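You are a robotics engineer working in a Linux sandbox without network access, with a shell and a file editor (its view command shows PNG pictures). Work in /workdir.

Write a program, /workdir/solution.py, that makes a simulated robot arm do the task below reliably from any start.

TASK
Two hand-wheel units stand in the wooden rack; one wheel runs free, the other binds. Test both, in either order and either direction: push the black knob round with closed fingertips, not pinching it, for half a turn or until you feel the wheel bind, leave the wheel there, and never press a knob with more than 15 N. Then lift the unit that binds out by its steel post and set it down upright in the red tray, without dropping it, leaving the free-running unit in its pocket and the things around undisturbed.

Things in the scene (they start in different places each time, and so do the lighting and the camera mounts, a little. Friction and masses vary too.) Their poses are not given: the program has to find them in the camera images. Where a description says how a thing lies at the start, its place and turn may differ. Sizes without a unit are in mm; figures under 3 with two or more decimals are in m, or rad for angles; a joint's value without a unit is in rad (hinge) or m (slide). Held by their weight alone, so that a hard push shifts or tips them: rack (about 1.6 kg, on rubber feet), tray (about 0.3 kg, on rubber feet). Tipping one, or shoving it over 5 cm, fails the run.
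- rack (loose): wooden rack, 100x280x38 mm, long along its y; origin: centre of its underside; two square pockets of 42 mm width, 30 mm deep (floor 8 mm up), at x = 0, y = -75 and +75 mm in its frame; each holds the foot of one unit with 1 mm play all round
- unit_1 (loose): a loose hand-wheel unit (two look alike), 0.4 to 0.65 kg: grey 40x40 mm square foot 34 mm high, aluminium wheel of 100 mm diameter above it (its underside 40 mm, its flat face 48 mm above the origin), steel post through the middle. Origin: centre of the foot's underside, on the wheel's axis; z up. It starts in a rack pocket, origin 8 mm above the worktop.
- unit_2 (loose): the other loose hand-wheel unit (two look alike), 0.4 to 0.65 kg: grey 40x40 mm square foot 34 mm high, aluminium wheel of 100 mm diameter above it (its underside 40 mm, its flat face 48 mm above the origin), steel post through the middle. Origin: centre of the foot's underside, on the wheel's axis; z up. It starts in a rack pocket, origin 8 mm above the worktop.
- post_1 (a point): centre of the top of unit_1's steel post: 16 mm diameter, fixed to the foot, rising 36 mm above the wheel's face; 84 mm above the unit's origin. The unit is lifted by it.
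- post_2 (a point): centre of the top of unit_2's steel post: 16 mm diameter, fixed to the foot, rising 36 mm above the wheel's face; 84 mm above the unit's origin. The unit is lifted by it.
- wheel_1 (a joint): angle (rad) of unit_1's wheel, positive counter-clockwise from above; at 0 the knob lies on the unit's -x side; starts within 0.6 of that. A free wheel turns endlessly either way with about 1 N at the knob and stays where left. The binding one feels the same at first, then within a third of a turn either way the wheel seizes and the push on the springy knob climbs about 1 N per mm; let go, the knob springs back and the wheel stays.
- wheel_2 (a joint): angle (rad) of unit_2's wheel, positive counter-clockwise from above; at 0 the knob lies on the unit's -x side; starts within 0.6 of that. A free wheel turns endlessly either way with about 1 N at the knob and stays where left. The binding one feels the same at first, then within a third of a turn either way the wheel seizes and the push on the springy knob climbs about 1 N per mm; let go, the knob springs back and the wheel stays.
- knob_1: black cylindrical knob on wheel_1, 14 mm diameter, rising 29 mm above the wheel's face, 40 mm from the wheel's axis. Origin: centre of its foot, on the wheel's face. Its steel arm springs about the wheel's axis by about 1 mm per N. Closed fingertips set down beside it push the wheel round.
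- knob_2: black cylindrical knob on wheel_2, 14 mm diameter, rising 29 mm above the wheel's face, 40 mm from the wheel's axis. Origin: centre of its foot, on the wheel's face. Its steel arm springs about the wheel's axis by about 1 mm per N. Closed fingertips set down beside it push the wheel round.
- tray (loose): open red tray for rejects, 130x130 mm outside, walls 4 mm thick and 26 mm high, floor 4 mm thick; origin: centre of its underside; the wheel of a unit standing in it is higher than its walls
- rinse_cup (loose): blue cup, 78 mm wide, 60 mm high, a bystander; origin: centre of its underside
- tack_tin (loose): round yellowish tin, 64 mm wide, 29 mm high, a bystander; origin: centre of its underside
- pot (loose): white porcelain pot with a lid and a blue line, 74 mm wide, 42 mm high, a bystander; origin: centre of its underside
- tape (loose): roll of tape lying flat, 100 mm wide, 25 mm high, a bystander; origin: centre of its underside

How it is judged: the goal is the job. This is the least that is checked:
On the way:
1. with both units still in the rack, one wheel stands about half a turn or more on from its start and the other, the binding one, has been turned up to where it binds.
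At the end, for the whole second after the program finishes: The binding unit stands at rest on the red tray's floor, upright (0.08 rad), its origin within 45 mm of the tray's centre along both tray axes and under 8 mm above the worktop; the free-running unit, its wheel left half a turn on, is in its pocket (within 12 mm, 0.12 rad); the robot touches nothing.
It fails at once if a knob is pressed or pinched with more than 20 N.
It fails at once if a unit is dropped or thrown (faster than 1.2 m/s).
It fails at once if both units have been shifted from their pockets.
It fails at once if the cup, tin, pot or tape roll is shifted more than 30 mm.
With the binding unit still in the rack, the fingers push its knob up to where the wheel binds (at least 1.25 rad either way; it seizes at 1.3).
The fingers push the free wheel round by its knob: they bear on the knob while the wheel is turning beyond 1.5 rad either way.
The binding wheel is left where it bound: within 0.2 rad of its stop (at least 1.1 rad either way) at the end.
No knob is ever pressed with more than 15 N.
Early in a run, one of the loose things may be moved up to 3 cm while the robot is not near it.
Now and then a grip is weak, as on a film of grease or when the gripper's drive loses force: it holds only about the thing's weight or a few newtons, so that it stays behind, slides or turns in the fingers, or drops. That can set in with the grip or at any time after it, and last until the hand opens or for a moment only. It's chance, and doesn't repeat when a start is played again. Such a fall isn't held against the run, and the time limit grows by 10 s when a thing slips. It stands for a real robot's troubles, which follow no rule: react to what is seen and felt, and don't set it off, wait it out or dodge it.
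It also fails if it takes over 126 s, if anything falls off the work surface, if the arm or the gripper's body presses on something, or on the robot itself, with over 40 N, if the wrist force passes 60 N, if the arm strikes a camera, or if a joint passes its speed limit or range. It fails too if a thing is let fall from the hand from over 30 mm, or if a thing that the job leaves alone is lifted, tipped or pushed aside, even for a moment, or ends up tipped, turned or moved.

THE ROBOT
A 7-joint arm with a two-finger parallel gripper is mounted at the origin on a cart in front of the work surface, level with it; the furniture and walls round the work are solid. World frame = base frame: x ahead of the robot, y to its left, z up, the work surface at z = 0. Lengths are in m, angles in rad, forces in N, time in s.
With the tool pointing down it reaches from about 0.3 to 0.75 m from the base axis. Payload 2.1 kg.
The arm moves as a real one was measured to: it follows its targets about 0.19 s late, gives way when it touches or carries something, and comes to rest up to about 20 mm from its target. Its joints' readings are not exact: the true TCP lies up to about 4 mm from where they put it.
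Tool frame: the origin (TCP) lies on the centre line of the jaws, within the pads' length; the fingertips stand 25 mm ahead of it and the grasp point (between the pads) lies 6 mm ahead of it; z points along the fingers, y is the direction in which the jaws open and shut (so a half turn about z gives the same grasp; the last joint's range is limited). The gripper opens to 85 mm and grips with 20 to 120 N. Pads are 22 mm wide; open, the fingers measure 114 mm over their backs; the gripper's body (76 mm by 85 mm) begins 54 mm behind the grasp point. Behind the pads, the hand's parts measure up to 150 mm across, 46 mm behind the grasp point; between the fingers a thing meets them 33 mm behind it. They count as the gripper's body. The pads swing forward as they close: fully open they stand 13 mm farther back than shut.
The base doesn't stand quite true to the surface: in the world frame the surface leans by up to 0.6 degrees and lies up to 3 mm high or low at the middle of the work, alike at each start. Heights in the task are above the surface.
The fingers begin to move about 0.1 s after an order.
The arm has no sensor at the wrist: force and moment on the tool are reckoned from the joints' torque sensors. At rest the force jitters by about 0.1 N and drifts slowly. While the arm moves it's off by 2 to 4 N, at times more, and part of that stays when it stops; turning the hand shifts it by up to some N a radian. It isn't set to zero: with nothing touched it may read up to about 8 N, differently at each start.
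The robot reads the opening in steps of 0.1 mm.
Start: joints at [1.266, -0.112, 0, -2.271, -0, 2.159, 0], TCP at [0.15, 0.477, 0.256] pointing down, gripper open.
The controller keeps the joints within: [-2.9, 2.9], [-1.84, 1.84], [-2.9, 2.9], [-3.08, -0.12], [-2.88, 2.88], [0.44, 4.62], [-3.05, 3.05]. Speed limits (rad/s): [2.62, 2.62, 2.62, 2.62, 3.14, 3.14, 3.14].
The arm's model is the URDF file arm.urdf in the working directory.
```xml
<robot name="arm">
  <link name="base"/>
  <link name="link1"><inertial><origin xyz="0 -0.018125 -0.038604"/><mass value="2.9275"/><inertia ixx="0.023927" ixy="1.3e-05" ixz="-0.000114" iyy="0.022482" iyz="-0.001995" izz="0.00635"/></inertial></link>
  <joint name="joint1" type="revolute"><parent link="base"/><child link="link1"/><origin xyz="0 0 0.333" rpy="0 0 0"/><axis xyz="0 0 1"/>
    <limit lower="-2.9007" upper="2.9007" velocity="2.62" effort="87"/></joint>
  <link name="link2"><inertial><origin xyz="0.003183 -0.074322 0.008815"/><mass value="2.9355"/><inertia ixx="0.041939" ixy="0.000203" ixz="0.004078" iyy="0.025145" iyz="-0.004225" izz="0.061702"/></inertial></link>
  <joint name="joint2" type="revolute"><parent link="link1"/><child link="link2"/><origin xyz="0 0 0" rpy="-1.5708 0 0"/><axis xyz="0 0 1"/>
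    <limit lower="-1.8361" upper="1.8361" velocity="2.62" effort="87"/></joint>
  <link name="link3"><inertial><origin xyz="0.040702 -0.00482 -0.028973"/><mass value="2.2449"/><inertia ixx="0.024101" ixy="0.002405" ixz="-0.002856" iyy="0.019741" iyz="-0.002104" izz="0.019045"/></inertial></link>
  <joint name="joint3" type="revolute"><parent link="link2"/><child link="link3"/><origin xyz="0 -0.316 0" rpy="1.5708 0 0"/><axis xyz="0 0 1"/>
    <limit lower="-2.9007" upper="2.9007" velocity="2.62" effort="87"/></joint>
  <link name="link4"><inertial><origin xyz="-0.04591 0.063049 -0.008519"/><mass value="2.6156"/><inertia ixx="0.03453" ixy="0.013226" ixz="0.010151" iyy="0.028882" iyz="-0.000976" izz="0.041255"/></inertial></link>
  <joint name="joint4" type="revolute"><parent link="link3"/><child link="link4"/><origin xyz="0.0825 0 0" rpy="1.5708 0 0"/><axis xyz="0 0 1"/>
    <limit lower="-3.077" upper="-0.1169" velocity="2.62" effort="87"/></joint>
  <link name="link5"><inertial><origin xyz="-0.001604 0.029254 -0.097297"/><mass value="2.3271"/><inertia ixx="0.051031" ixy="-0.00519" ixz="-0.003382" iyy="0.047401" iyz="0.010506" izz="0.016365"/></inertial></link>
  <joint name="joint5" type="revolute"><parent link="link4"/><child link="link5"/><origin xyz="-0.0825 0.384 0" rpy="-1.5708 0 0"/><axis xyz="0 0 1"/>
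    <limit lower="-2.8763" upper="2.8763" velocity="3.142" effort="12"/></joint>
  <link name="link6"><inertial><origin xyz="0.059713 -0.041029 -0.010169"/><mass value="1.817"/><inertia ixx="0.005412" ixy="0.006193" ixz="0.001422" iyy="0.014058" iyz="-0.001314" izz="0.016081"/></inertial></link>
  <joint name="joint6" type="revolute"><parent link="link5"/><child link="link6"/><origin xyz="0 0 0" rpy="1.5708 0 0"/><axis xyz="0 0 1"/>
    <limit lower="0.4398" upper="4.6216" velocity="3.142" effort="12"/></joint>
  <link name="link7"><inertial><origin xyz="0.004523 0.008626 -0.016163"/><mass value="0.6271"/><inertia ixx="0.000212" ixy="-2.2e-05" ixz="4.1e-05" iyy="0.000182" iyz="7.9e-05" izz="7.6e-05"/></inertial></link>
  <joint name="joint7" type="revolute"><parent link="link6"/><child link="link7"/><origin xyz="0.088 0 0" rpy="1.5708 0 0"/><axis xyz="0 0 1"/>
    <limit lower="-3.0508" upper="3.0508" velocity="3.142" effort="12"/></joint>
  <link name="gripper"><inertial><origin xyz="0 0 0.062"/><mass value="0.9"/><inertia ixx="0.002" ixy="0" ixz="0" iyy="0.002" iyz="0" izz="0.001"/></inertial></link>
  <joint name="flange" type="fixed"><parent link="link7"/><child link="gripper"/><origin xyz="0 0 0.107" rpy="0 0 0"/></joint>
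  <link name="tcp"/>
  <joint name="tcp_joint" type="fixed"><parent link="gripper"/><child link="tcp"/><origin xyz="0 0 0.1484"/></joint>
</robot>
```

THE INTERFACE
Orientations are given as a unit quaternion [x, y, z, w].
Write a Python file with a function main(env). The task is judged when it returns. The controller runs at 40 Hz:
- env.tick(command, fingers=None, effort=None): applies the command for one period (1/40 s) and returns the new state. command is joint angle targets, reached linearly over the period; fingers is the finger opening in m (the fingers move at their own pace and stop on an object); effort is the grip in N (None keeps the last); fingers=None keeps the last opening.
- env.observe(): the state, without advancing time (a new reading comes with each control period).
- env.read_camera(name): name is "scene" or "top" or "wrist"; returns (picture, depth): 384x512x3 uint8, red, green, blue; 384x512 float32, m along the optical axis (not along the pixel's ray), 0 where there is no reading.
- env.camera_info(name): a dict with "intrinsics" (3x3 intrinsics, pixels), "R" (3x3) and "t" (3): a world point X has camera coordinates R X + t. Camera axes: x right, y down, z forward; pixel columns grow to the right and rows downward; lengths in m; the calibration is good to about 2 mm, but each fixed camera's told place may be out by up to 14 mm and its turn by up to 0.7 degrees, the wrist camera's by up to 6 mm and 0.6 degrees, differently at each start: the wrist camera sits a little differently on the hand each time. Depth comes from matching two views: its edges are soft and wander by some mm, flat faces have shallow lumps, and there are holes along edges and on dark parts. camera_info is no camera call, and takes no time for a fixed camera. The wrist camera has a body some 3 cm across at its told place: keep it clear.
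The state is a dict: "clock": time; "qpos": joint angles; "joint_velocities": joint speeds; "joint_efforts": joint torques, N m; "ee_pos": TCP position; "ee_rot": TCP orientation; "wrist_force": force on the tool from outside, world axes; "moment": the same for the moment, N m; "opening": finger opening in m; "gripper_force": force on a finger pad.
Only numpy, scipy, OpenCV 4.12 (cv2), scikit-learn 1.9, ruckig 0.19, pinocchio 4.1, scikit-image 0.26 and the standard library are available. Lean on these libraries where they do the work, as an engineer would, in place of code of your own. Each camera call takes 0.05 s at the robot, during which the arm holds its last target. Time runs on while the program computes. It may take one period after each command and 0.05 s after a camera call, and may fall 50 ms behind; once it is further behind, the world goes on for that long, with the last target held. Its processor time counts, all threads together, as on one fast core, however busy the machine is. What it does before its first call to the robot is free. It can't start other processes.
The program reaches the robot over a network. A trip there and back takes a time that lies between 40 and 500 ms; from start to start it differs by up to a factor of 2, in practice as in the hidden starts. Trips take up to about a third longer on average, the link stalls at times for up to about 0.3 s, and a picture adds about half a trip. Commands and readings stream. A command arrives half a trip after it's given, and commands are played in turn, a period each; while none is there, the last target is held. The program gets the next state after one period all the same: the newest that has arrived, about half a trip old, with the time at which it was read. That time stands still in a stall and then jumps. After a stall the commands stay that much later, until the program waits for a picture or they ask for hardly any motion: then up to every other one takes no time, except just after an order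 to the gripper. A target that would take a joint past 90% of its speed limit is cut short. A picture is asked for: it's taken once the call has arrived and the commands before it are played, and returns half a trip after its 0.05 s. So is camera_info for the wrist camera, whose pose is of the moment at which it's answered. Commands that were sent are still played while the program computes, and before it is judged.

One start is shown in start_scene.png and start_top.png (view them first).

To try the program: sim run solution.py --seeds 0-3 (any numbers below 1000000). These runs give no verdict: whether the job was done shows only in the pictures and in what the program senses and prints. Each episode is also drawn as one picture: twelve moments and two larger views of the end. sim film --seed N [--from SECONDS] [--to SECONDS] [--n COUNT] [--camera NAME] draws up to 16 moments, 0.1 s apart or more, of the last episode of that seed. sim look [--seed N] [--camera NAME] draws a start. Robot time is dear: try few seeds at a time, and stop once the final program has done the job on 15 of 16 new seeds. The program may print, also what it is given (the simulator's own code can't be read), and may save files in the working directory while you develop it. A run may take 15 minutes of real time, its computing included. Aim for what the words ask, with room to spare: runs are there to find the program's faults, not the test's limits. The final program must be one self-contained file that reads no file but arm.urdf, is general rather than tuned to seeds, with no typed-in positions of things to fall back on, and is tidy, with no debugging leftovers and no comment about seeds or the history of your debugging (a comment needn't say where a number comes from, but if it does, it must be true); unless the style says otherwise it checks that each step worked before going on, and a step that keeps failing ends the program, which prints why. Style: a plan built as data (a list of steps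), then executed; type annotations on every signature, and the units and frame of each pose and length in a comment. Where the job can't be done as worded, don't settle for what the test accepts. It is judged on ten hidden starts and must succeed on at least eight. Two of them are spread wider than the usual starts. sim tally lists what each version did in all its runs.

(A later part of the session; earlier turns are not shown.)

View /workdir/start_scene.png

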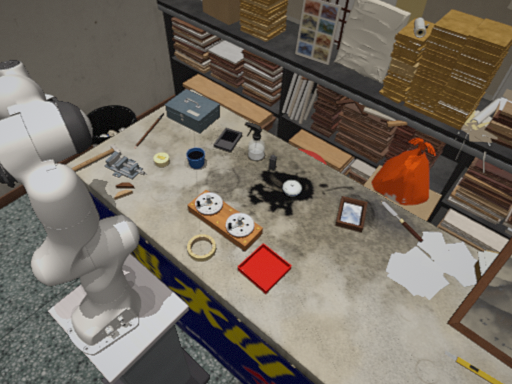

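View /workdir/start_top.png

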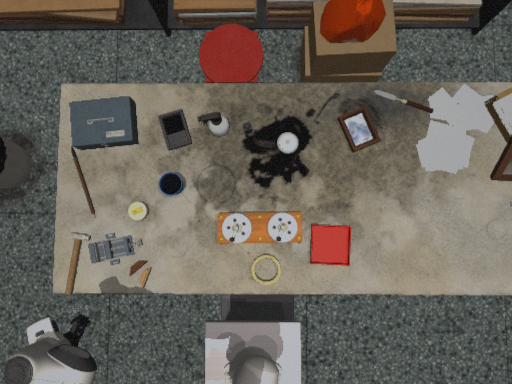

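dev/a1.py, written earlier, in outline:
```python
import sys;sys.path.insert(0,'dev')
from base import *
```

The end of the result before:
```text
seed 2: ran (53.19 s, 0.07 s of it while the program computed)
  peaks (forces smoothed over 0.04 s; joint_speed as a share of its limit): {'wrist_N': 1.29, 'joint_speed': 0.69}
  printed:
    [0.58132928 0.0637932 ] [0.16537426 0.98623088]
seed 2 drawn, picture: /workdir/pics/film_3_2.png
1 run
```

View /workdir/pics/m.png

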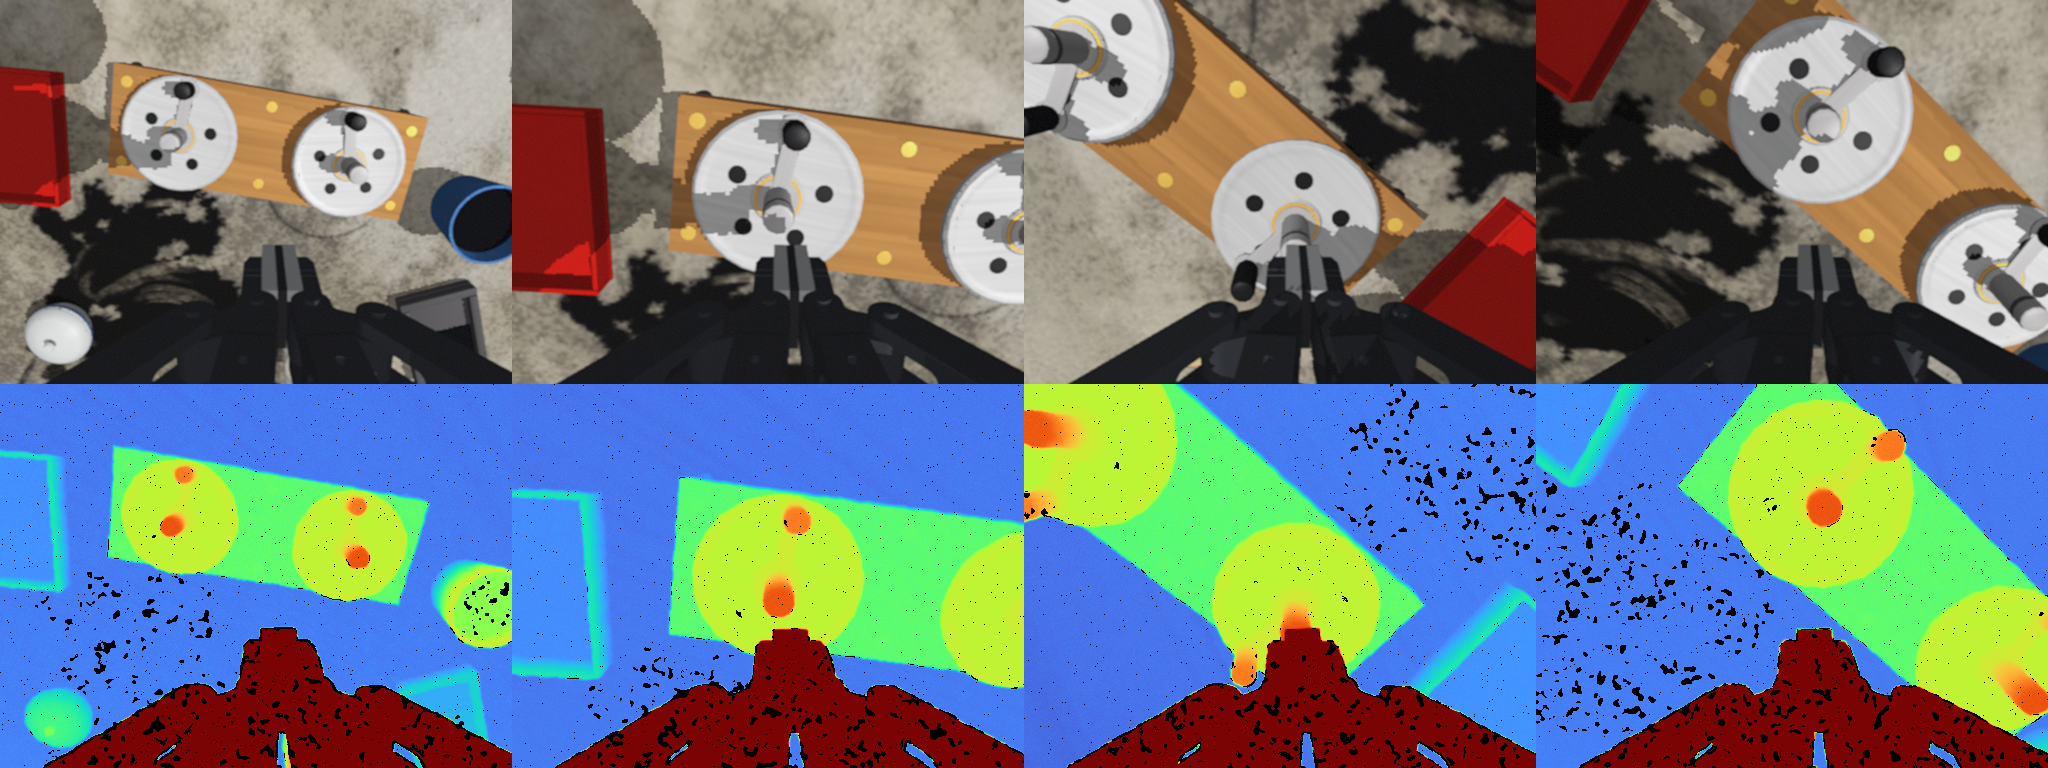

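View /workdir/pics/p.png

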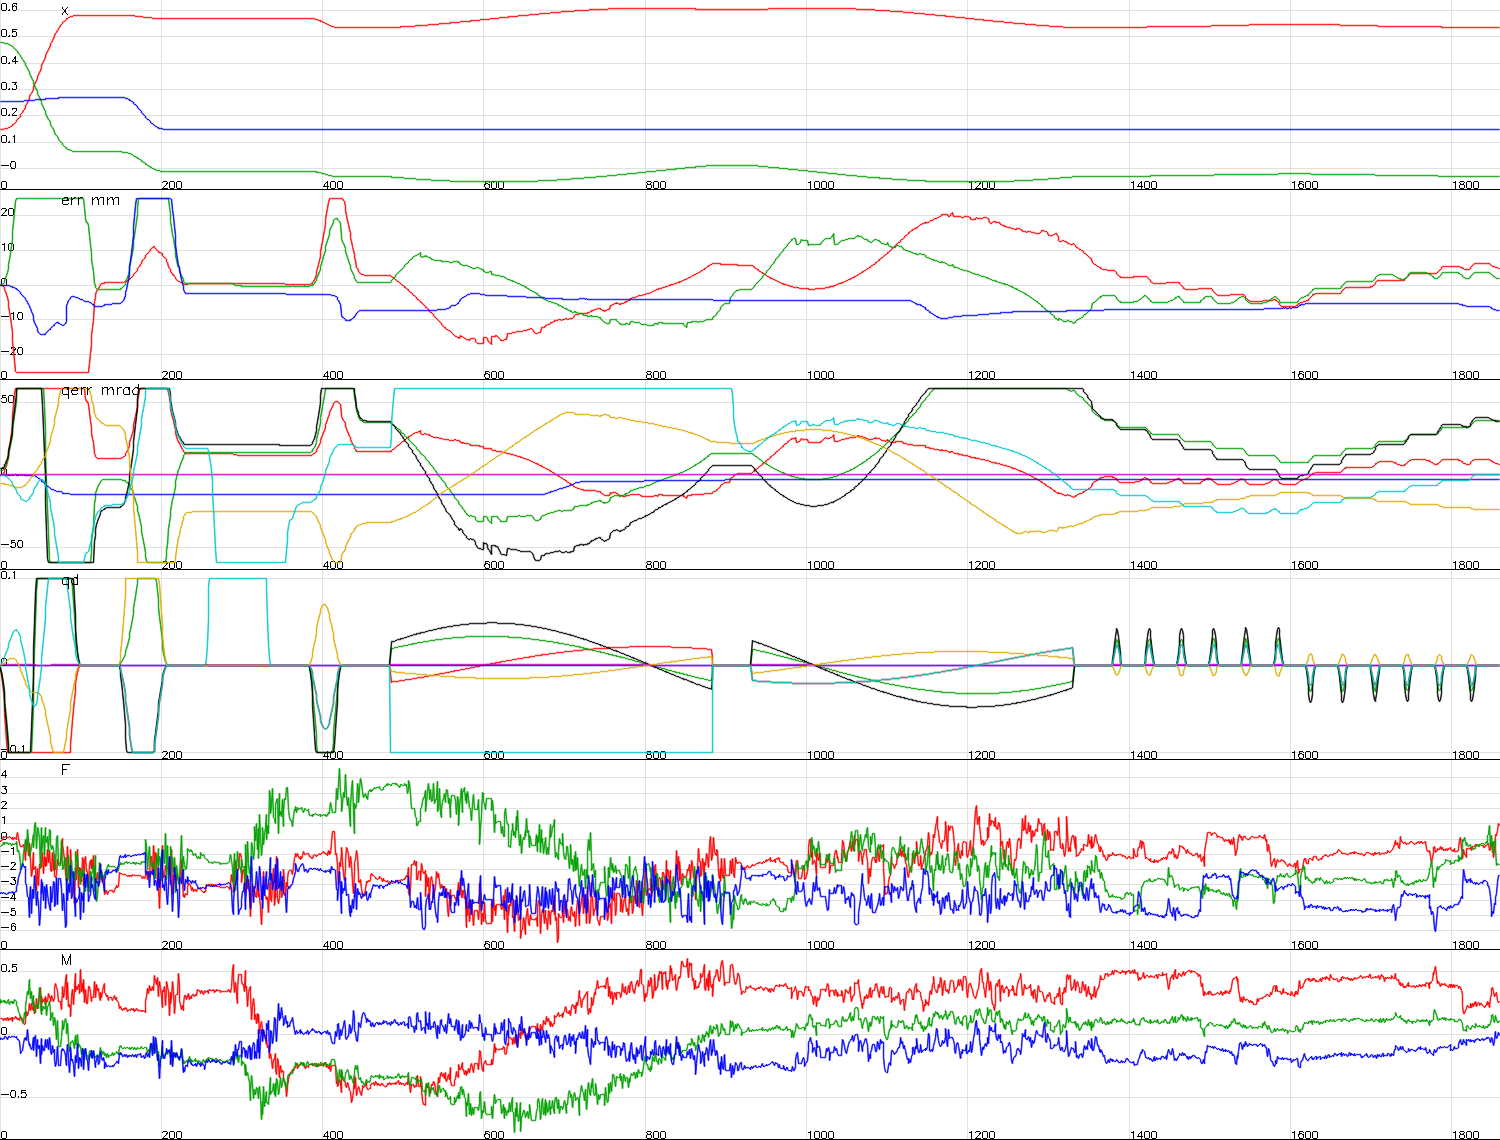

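```bash
cd /workdir; cat > dev/a2.py <<'E'
import sys;sys.path.insert(0,'dev')
from a1 import *
np.set_printoptions(precision=3,suppress=True,linewidth=150)
log,pics=pickle.load(open(sys.argv[1],'rb'))
Q=np.array([l[2] for l in log]);g=lambda k:np.array([l[3][k] for l in log])
q=g('qpos');v=g('joint_velocities');t=g('clock')
print(np.unique(np.round(np.diff(t),3),return_counts=True))
Kq=np.diag([40,30,50,25,35,25,10.])
S=[('v',np.clip(v,-.06,.06))]
for kx in (400,750):
  for d in (20,):
    T=[]
    for i in range(len(q)):
        J=jac(q[i]);K=Kq+J.T@np.diag([kx]*3+[15]*3)@J;T.append(K@(Q[max(i-d,0)]-q[i]))
    T=np.clip(T,-3,3);S+=[(f'{kx} j1-4',T[:,:4]),(f'{kx} j5-7',np.clip(T[:,4:],-1.5,1.5))]
S.append(('lag',t-np.arange(len(t))/40))
plot(S,'pics/p.png',H=220)
# lag of fast moves
for a,b,j in ((0,140,0),(150,240,1),(250,380,6)):
    m=(Q[a,j]+Q[b,j])/2;print(np.argmin(abs(q[a:b,j]-m))-np.argmin(abs(Q[a:b,j]-m)))
E
python dev/a2.py dev/p1_0.pkl
```

View /workdir/pics/p.png

```text
(array([0.   , 0.008, 0.017, 0.025, 0.033, 0.042, 0.05 , 0.058, 0.067, 0.075, 0.083, 0.092, 0.1  , 0.108, 0.117, 0.125, 0.133, 0.142, 0.15 , 0.158,
       0.175, 0.2  , 0.258, 1.067, 1.158, 1.217]), array([ 160,   65,   86, 1415,   25,   15,   22,    9,   12,    9,    5,    7,    4,    3,    2,    3,    1,    3,    5,    1,    1,    1,    1,
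          1,    2,    1]))
29
25
28
```

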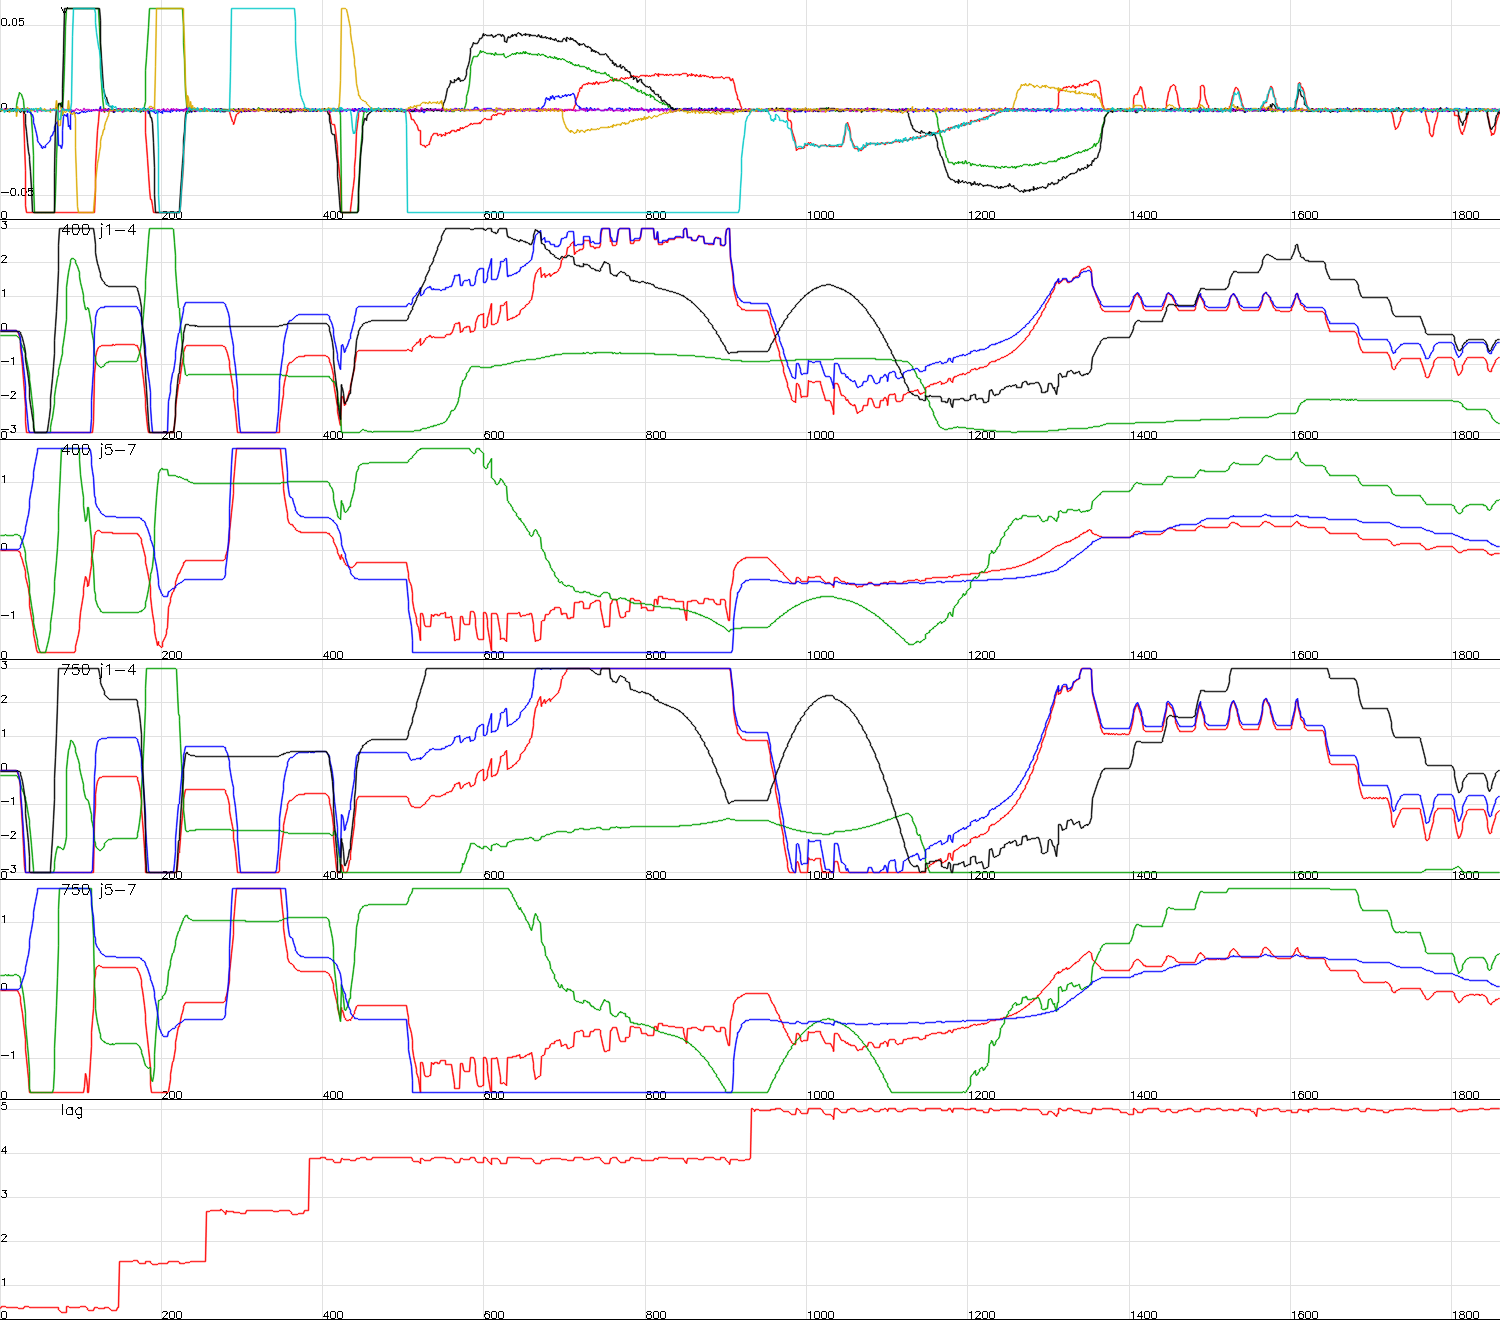

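```bash
cd /workdir; cat dev/base.py > dev/p2.py; cat >> dev/p2.py <<'E'
def main(env):
    a=Arm(env);c,ax=coarse(*a.pic('top'));a.f=0.
    for p,yaw in (([.42,.1,.24,0],0),([.6,-.1,.24,0],0)):
        a.tag='go';a.move(p,2.5);a.hold(.5);a.tag='id';q0=a.q.copy()
        per=np.array([7,9,6.3,5.2,8,5.8,4.6]);amp=np.array([.06,.06,.06,.07,.12,.1,.1])
        for i in range(720):
            t=i/40;q=q0+amp*np.sin(2*np.pi*t/per)*min(1,(720-i)/40)
            a.s=env.tick(q);a.log.append(('id',a.x.copy(),q,a.s))
    a.hold(1);a.pic()
    a.save('p2')
E
sim run dev/p2.py --seeds 1
cat > dev/a3.py <<'E'
import sys;sys.path.insert(0,'dev')
from a1 import *
from scipy.optimize import least_squares
np.set_printoptions(precision=3,suppress=True,linewidth=150)
for fn in sys.argv[1:]:
  log,pics=pickle.load(open(fn,'rb'))
  Q=np.array([l[2] for l in log]);g=lambda k:np.array([l[3][k] for l in log])
  q=g('qpos');v=g('joint_velocities');t=g('clock')
  for _,_,_,ci,s in pics[1:]:
    Rt=Ro.from_quat(s['ee_rot']).as_matrix();print('cam',1e3*Rt.T@(-ci['R'].T@ci['t']-s['ee_pos']), 1e3*(fk(s['qpos'])[0]-s['ee_pos']))
  J=np.array([jac(x) for x in q]);A=np.einsum('nki,nkj->nij',J[:,:3],J[:,:3]);B=np.einsum('nki,nkj->nij',J[:,3:],J[:,3:])
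  G=np.array([pin.computeGeneralizedGravity(M,D,x).copy() for x in q])
  # send time of each command
  lag=t-np.arange(len(t))/40
  from scipy.ndimage import median_filter
  ts=np.arange(len(t))/40+median_filter(lag,61)
  ok=(abs(v)>.004)&(abs(v).max(1)<.15)[:,None]
  def res(p,full=False):
    kq=np.r_[40,p[:6]];kx,kr,tau,d=p[6:10];f=p[10:17];b=p[17:24]
    Qd=np.stack([np.interp(t-d,ts,Q[:,j]) for j in range(7)],1)
    e=Qd-q-tau*v
    T=kq*e+np.einsum('nij,nj->ni',kx*A+kr*B,e)
    if full:return T-b-p[24]*G
    return (T-f*np.sign(v)-b-p[24]*G)[ok]
  for fix in (0,1):
    p0=np.r_[30,50,25,35,25,10,400,15,.19,.3,np.ones(7),np.zeros(8)]
    w=np.r_[np.ones(6)*(10 if fix else .01),0,0,30,np.zeros(16)]
    r=least_squares(lambda p:np.r_[res(p),w*(p-p0)],p0,loss='soft_l1',f_scale=.1);p=r.x
    print('kq',p[:6],'kx kr tau d',p[6:10],'\nf',p[10:17],'\nb',p[17:25],np.median(abs(res(p))))
  T=np.clip(res(p,True),-3,3);plot([(str(j),np.c_[T[:,j],np.clip(v[:,j]*20,-2,2)]) for j in range(7)],'pics/p.png',H=170)
E
python dev/a3.py dev/p1_0.pkl dev/p2_0.pkl
```

View /workdir/pics/p.png

```text
seed 1: ran (45.54 s, 0.08 s of it while the program computed)
  peaks (forces smoothed over 0.04 s; joint_speed as a share of its limit): {'wrist_N': 0.83, 'joint_speed': 0.32}
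seed 1 drawn, picture: /workdir/pics/film_4_1.png
1 run
cam [ -71.549    6.866 -117.184] [-0.     0.003 -0.   ]
cam [ -71.55     6.863 -117.185] [ 0.     0.003 -0.   ]
cam [ -71.551    6.868 -117.186] [ 0.     0.003 -0.   ]
cam [ -71.551    6.866 -117.185] [-0.     0.002 -0.   ]
kq [-0.579 50.     0.869 35.    -1.217 -0.492] kx kr tau d [-14.157   1.137   0.189   0.589] 
f [ 0.176  0.002  9.554 -0.005  0.543 -0.009  0.008] 
b [-0.139 -0.147  0.032  0.09   0.     0.026  0.001 -0.005] 0.003908115655688199
kq [30.    50.    24.998 35.    25.    10.   ] kx kr tau d [-45.913   1.006   0.247   0.525] 
f [    0.126     0.354  3663.043     0.497 13987.062     0.79      0.212] 
b [    -0.14       0.34  -14533.417     -1.123      0.        -0.09      -0.005      0.03 ] 0.033107918261541504
cam [ -71.557    6.871 -117.177] [0.    0.003 0.   ]
kq [1.083 0.521 0.615 0.324 0.617 0.108] kx kr tau d [3.342 0.408 0.035 0.429] 
f [0.305 0.029 0.014 0.028 0.015 0.029 0.012] 
b [-0.159 -0.017  0.    -0.005  0.    -0.002  0.     0.   ] 0.004772698552733716
kq [29.994 49.994 24.987 34.995 24.996  9.996] kx kr tau d [78.647  3.698  0.044  0.442] 
f [0.444 0.685 0.489 0.699 0.717 0.777 0.341] 
b [-0.18  -0.425  0.113 -0.207  0.014 -0.114 -0.     0.01 ] 0.11253295600114772
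```

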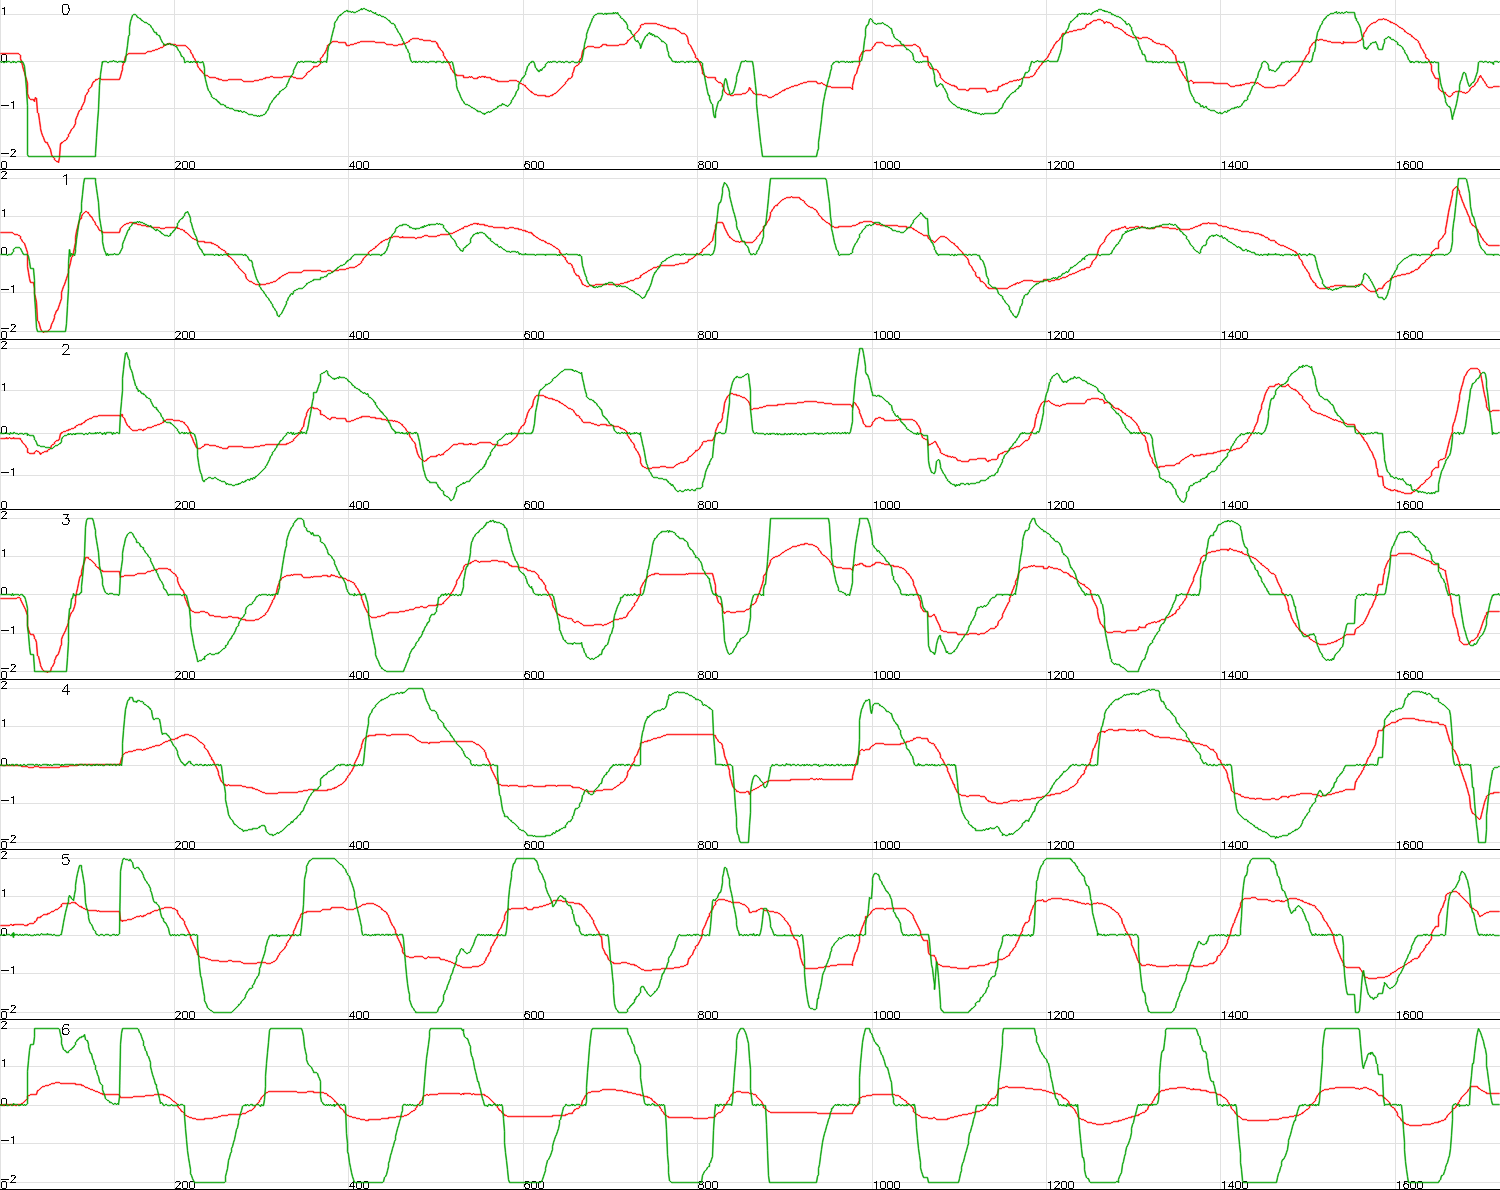

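```bash
cd /workdir; cat > dev/a4.py <<'E'
import sys;sys.path.insert(0,'dev')
from a1 import *
from scipy.optimize import least_squares
from scipy.ndimage import median_filter
np.set_printoptions(precision=3,suppress=True,linewidth=150)
data=[];nk=0
for fn in sys.argv[1:]:
  log,pics=pickle.load(open(fn,'rb'))
  Q=np.array([l[2] for l in log]);g=lambda k:np.array([l[3][k] for l in log])
  q=g('qpos');t=g('clock');v=g('joint_velocities')
  ts=np.arange(len(t))/40+median_filter(t-np.arange(len(t))/40,61)
  T=np.arange(t[0],t[-1],.05);q=np.stack([np.interp(T,t,q[:,j]) for j in range(7)],1)
  J=np.array([jac(x) for x in q]);A=np.einsum('nki,nkj->nij',J[:,:3],J[:,:3]);B=np.einsum('nki,nkj->nij',J[:,3:],J[:,3:])
  kn=np.arange(T[0],T[-1]+2,2.);w=1/(1+ (np.abs(np.gradient(q,axis=0)*20).max(1)/.15)**2)
  data.append((T,q,ts,Q,A,B,J,kn,nk,w));nk+=len(kn)
def sim(P):
  R=[]
  for T,q,ts,Q,A,B,J,kn,o,w in data:
    kq=P[:,:7];f=P[:,10:17];b=P[:,17:24];tau=P[:,9]
    Qd=np.array([np.stack([np.interp(T-np.interp(T,kn,p[25+o:25+o+len(kn)]),ts,Q[:,j]) for j in range(7)],1) for p in P])
    x=np.tile(q[0],(len(P),1));out=[];v=np.zeros_like(x)
    for i in range(len(T)):
      K=kq[:,:,None]*np.eye(7)+P[:,7,None,None]*A[i]+P[:,8,None,None]*B[i]
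      u=np.einsum('nij,nj->ni',K,Qd[:,i]-x)-b-P[:,24,None]*J[i,2];H=K*(tau[:,None,None]+.05)
      for it in range(12):
        for j in range(7):
          r=u[:,j]-(H[:,j]*v).sum(1)+H[:,j,j]*v[:,j];v[:,j]=np.sign(r)*np.maximum(abs(r)-f[:,j],0)/H[:,j,j]
      x=x+v*.05;out.append(x)
    R.append(((np.stack(out,1)-q)*w[:,None]).reshape(len(P),-1))
  return np.hstack(R)*1e3
p0=np.r_[40,30,50,25,35,25,10,400,15,.15,[.8,1,.8,1.2,1,1,.45],np.zeros(8),np.full(nk,.45)]
W=np.r_[1000,np.full(6,.5),0,0,0,np.zeros(7),np.full(7,10),0,np.full(nk,50)]
def jf(p):
  h=np.maximum(abs(p),1)*2e-3;r=sim(np.vstack([p,p+np.diag(h)]));return np.vstack([((r[1:]-r[0])/h[:,None]).T,np.diag(W)])
r=least_squares(lambda p:np.r_[sim(p[None])[0],W*(p-p0)],p0,jac=jf,loss='soft_l1',f_scale=2,max_nfev=25,x_scale='jac');p=r.x
print('kq',p[:7],'kx kr tau',p[7:10],'\nf',p[10:17],'\nb',p[17:25],'\nd',p[25:]);e=sim(p[None])[0].reshape(-1,7);print(e.std(0))
plot([(str(j),np.clip(e[:,j],-10,10)) for j in range(7)],'pics/p.png',H=120)
E
time python dev/a4.py dev/p1_0.pkl dev/p2_0.pkl
```

```text
kq [40.    31.983 24.13  38.493 49.678 39.603 20.106] kx kr tau [305.069  13.84    0.084] 
f [0.557 0.98  0.374 1.175 0.943 1.268 0.642] 
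b [-0.198  0.378  0.086 -1.126  0.074 -0.311  0.044  3.488] 
d [0.515 0.601 0.665 0.613 0.354 0.659 0.474 0.599 0.565 0.641 0.652 0.66  0.661 0.642 0.553 0.657 0.762 0.865 0.838 0.848 0.6   0.595 0.675 0.46
 0.45  0.44  0.451 0.48  0.446 0.357 0.451 0.426 0.436 0.424 0.44  0.423 0.442 0.436 0.436 0.43  0.424 0.502 0.47  0.489 0.479 0.497 0.479 0.587
 0.565 0.563]
[1.856 1.341 2.637 1.705 0.579 1.41  1.076]
/workdir/dev/a4.py:27: RuntimeWarning: overflow encountered in multiply
  r=u[:,j]-(H[:,j]*v).sum(1)+H[:,j,j]*v[:,j];v[:,j]=np.sign(r)*np.maximum(abs(r)-f[:,j],0)/H[:,j,j]
numpy/_core/_methods.py:51: RuntimeWarning: invalid value encountered in reduce
  return umr_sum(a, axis, dtype, out, keepdims, initial, where)
/workdir/dev/a4.py:30: RuntimeWarning: overflow encountered in multiply
  return np.hstack(R)*1e3

real	1m32.253s
user	1m45.948s
sys	0m0.439s
```

```bash
cd /workdir; cat > dev/a5.py <<'E'
import sys;sys.path.insert(0,'dev')
from a1 import *
np.set_printoptions(precision=2,suppress=True,linewidth=150)
rows=[]
for fn in ('dev/p1_0.pkl','dev/p2_0.pkl'):
  log,pics=pickle.load(open(fn,'rb'))
  for k,(t,im,dep,ci,s) in enumerate(pics[1:]):
    W=cloud(dep,ci);Rt=Ro.from_quat(s['ee_rot']).as_matrix();T=(W-s['ee_pos'])@Rt*1e3
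    m=(dep>0)&(abs(T[...,0])<40)&(abs(T[...,1])<40)&(T[...,2]<45)&(T[...,2]>-30);P=T[m]
    for z in range(-15,36,5):
      Z=P[(P[:,2]>z)&(P[:,2]<z+5)]
      if len(Z)>5 and k==0:print(z,len(Z),np.percentile(Z[:,0],[5,50,95]),np.percentile(Z[:,1],[1,50,99]))
    if k==0:
      v=np.full((600,1200,3),255,np.uint8)
      for p,c in zip(P,im[m]):
        for o,a in ((300,p[0]),(900,p[1])):cv2.circle(v,(int(o+a*7),int(250+p[2]*7)),1,(0,0,0),-1)
      for o in (300,900):cv2.rectangle(v,(o-(77 if o==300 else 52),250-12*7),(o+(77 if o==300 else 52),250+175),(0,0,255))
      rows.append(np.hstack([cv2.resize(im[220:320,225:325,::-1],(600,600),interpolation=cv2.INTER_CUBIC),v]))
    if fn=='dev/p1_0.pkl':
      w=np.array([.569,-.01]);r=np.linalg.norm(W[...,:2]-w,axis=-1)
      top=W[(r<.025)&(W[...,2]>.085)&(W[...,2]<.1)];face=W[(r<.045)&(W[...,2]>.045)&(W[...,2]<.065)];tab=W[(r<.15)&(abs(W[...,2])<.015)&(dep>0)]
      print('post',np.median(top,0)*1e3,'face',np.percentile(face[:,2],[5,50,95])*1e3,'tab',np.median(tab[:,2])*1e3,'yaw',np.arctan2(Rt[1,0],Rt[0,0]))
cv2.imwrite('pics/m.png',np.vstack(rows))
E
python dev/a5.py
```

View /workdir/pics/m.png

```text
-15 906 [-6.33 -1.73 14.72] [-25.43  -0.43  27.11]
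-10 416 [-6.06 -5.4  20.99] [-34.01   0.2   37.  ]
-5 566 [-5.82 -4.24  4.85] [-24.45   0.68  26.74]
0 491 [-5.82 -4.56  0.25] [-28.52  -0.93  28.5 ]
5 447 [-5.92 -5.01 -0.81] [-14.16  -0.63  16.95]
10 384 [-5.85 -5.02 -0.56] [-14.46  -0.12  14.88]
15 287 [-5.98 -5.28  2.06] [-28.64   0.05  16.02]
20 64 [-5.55 -4.34  6.56] [-20.52  -1.49  23.98]
25 32 [-2.49  3.89 22.48] [-18.69   8.58  19.17]
30 11 [-1.42 -0.3  12.65] [-19.06  -2.73   9.9 ]
35 6 [ 1.83 12.43 33.54] [-18.81  -7.01  20.35]
post [564.79 -13.37  93.27] face [55.13 56.6  59.69] tab 1.1414873953458087 yaw 0.018588224801815822
post [563.01 -13.86  92.84] face [54.77 56.03 59.24] tab 0.46337556670375407 yaw -0.016507928100208593
post [560.56 -12.46  91.2 ] face [54.84 56.37 59.32] tab 1.5075168737334237 yaw -2.5806636020313336
post [563.5  -12.14  93.43] face [55.21 56.49 59.51] tab 1.210044713021634 yaw 0.5819128585858615
-15 974 [-8.3  -4.41 11.57] [-27.67   4.52  26.06]
-10 484 [-8.29 -7.49  3.84] [-35.15   4.45  28.85]
-5 589 [-8.29 -6.22 -2.82] [-29.29   5.32  17.89]
0 522 [-8.43 -6.49 -2.87] [-12.45   4.61  17.98]
5 464 [-8.47 -5.97 -3.03] [-8.71  4.89 18.13]
10 365 [-8.21 -5.86 -2.29] [-10.56   5.2   19.62]
15 193 [-8.11 -7.43  5.88] [-10.18   4.71  28.35]
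20 39 [-7.01  0.19 19.75] [-27.3   11.07  27.34]
25 30 [-4.53 -0.54 13.23] [-15.14   7.3   19.41]
30 14 [-2.31 -0.   16.53] [-4.39 10.1  22.42]
35 12 [ 0.85  6.97 15.41] [-11.97  -4.59  21.86]
```

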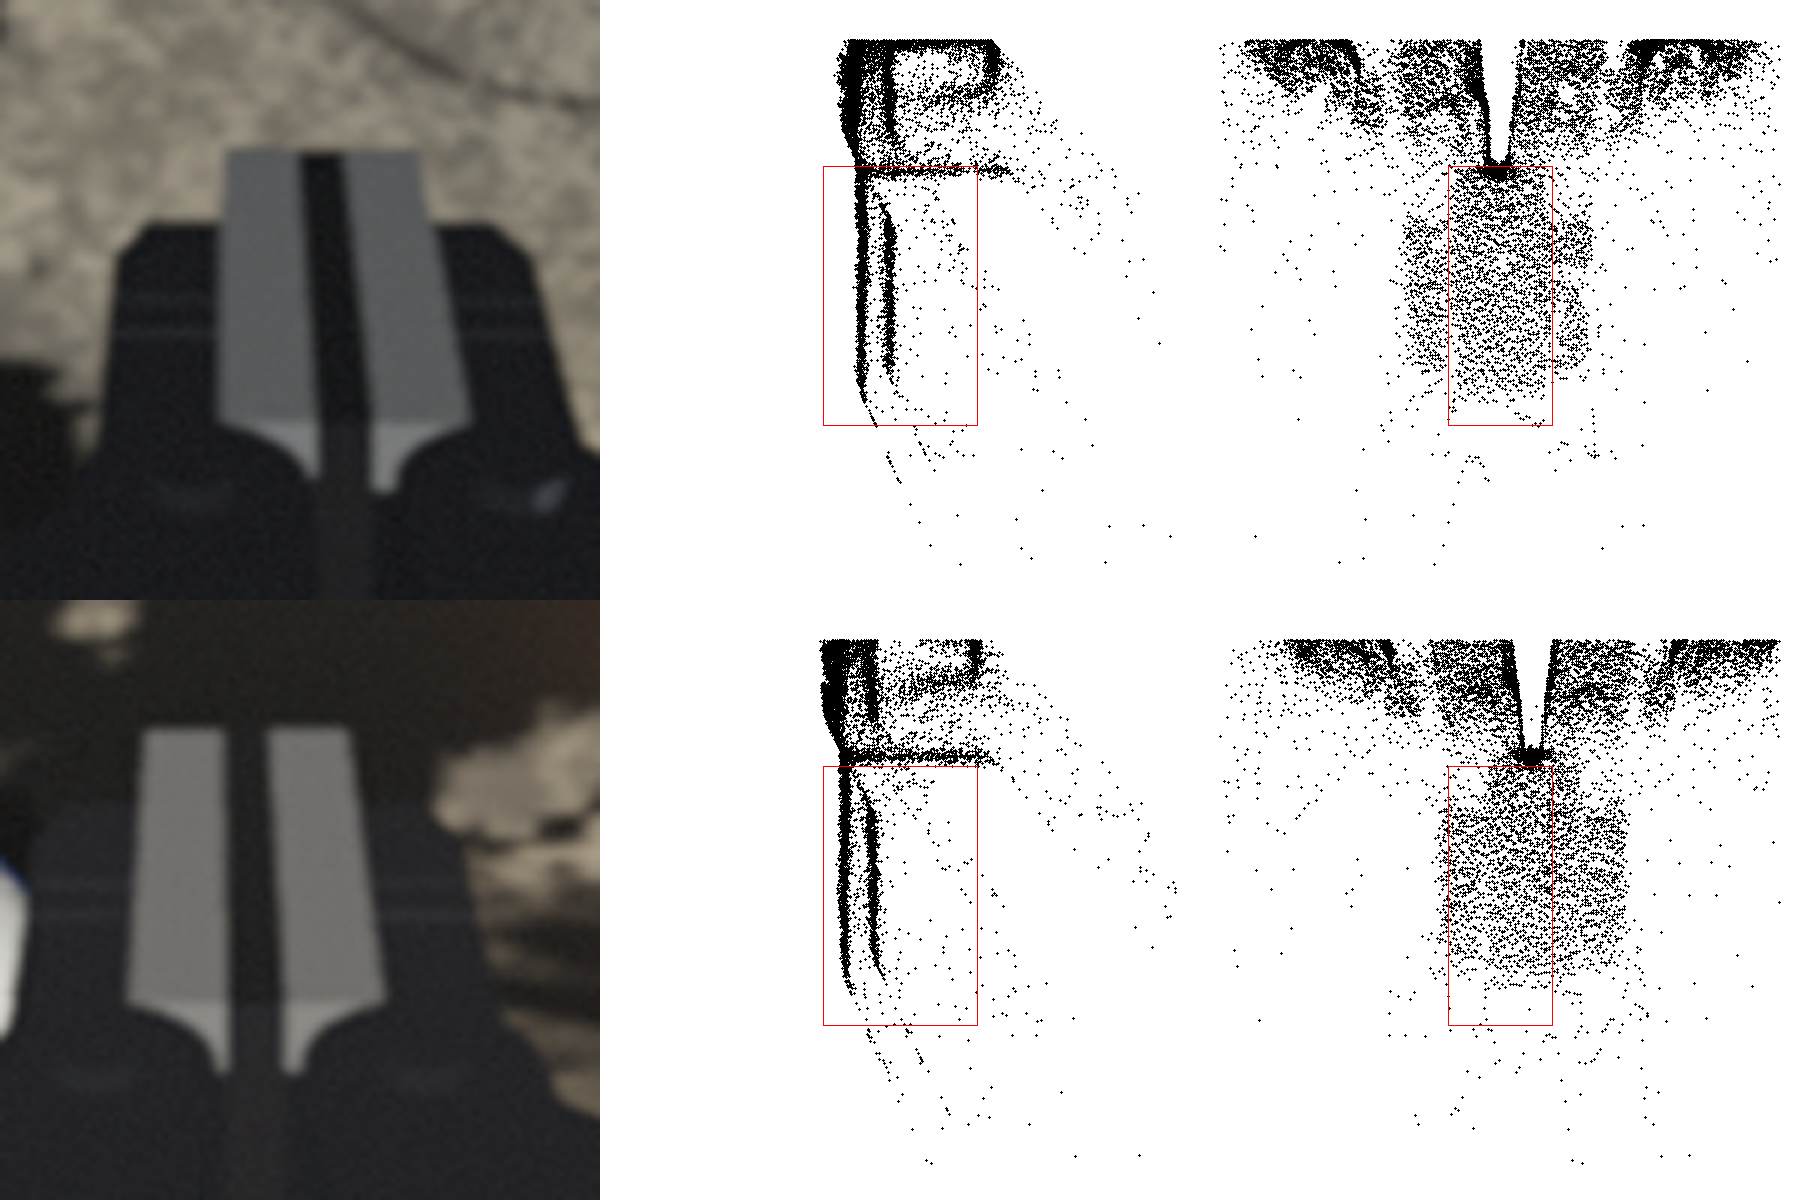

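```bash
cd /workdir; cat > dev/a6.py <<'E'
import sys;sys.path.insert(0,'dev')
from a1 import *
from scipy.optimize import least_squares
np.set_printoptions(precision=2,suppress=True,linewidth=150)
log,pics=pickle.load(open('dev/p1_0.pkl','rb'))
for k,(t,im,dep,ci,s) in enumerate(pics[1:]):
    W=cloud(dep,ci);w=np.array([.563,-.012]);r=np.linalg.norm(W[...,:2]-w,axis=-1)
    face=(r<.065)&(abs(W[...,2]-.056)<.005)&(dep>0);low=(W[...,2]<.051)&(dep>0)
    e=face&(cv2.dilate(low.astype(np.uint8),np.ones((3,3)))>0)&(r>.04)
    p=least_squares(lambda p:np.linalg.norm(W[e][:,:2]-p[:2],axis=1)-p[2],[*w,.05],loss='cauchy',f_scale=.001)
    print(p.x*1e3,np.std(p.fun)*1e3,e.sum())
im,dep,ci=pics[0][1:4];W=cloud(dep,ci);W[...,2]-=.02
for z in (.08,.1,.12,.14,.16,.18,.2):
    m=(W[...,2]>z)&(dep>0)&(W[...,0]>.3)&(W[...,0]<.9)&(abs(W[...,1])<.3);print(z,m.sum(),W[m].min(0,initial=9),W[m].max(0,initial=-9))
E
python dev/a6.py; rm pics/look*; for s in $(seq 10 33); do sim look --seed $s --camera top; done | tail -1;  python -c "
import cv2,numpy as np,glob
ims=[cv2.imread(f)[80:300,100:420] for f in sorted(glob.glob('pics/look_*'),key=lambda f:int(f[10:-4]))]
cv2.imwrite('pics/m.png',np.vstack([np.hstack(ims[i:i+6]) for i in range(0,24,6)]))
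"
```

View /workdir/pics/m.png

```text
[565.84 -14.67  49.2 ] 0.8047601579673628 460
[564.97 -13.78  49.26] 0.7256626111864065 576
[555.62 -17.54  49.15] 0.7973737747759001 495
[564.07 -11.21  49.39] 0.7484428914784117 703
0.08 217 [ 0.57 -0.01  0.08] [0.85 0.18 0.16]
0.1 158 [0.81 0.11 0.1 ] [0.83 0.18 0.16]
0.12 130 [0.81 0.11 0.12] [0.83 0.18 0.16]
0.14 100 [0.81 0.11 0.14] [0.83 0.17 0.16]
0.16 7 [0.81 0.13 0.16] [0.82 0.15 0.16]
0.18 0 [9. 9. 9.] [-9. -9. -9.]
0.2 0 [9. 9. 9.] [-9. -9. -9.]
picture: /workdir/pics/look_31.png
```

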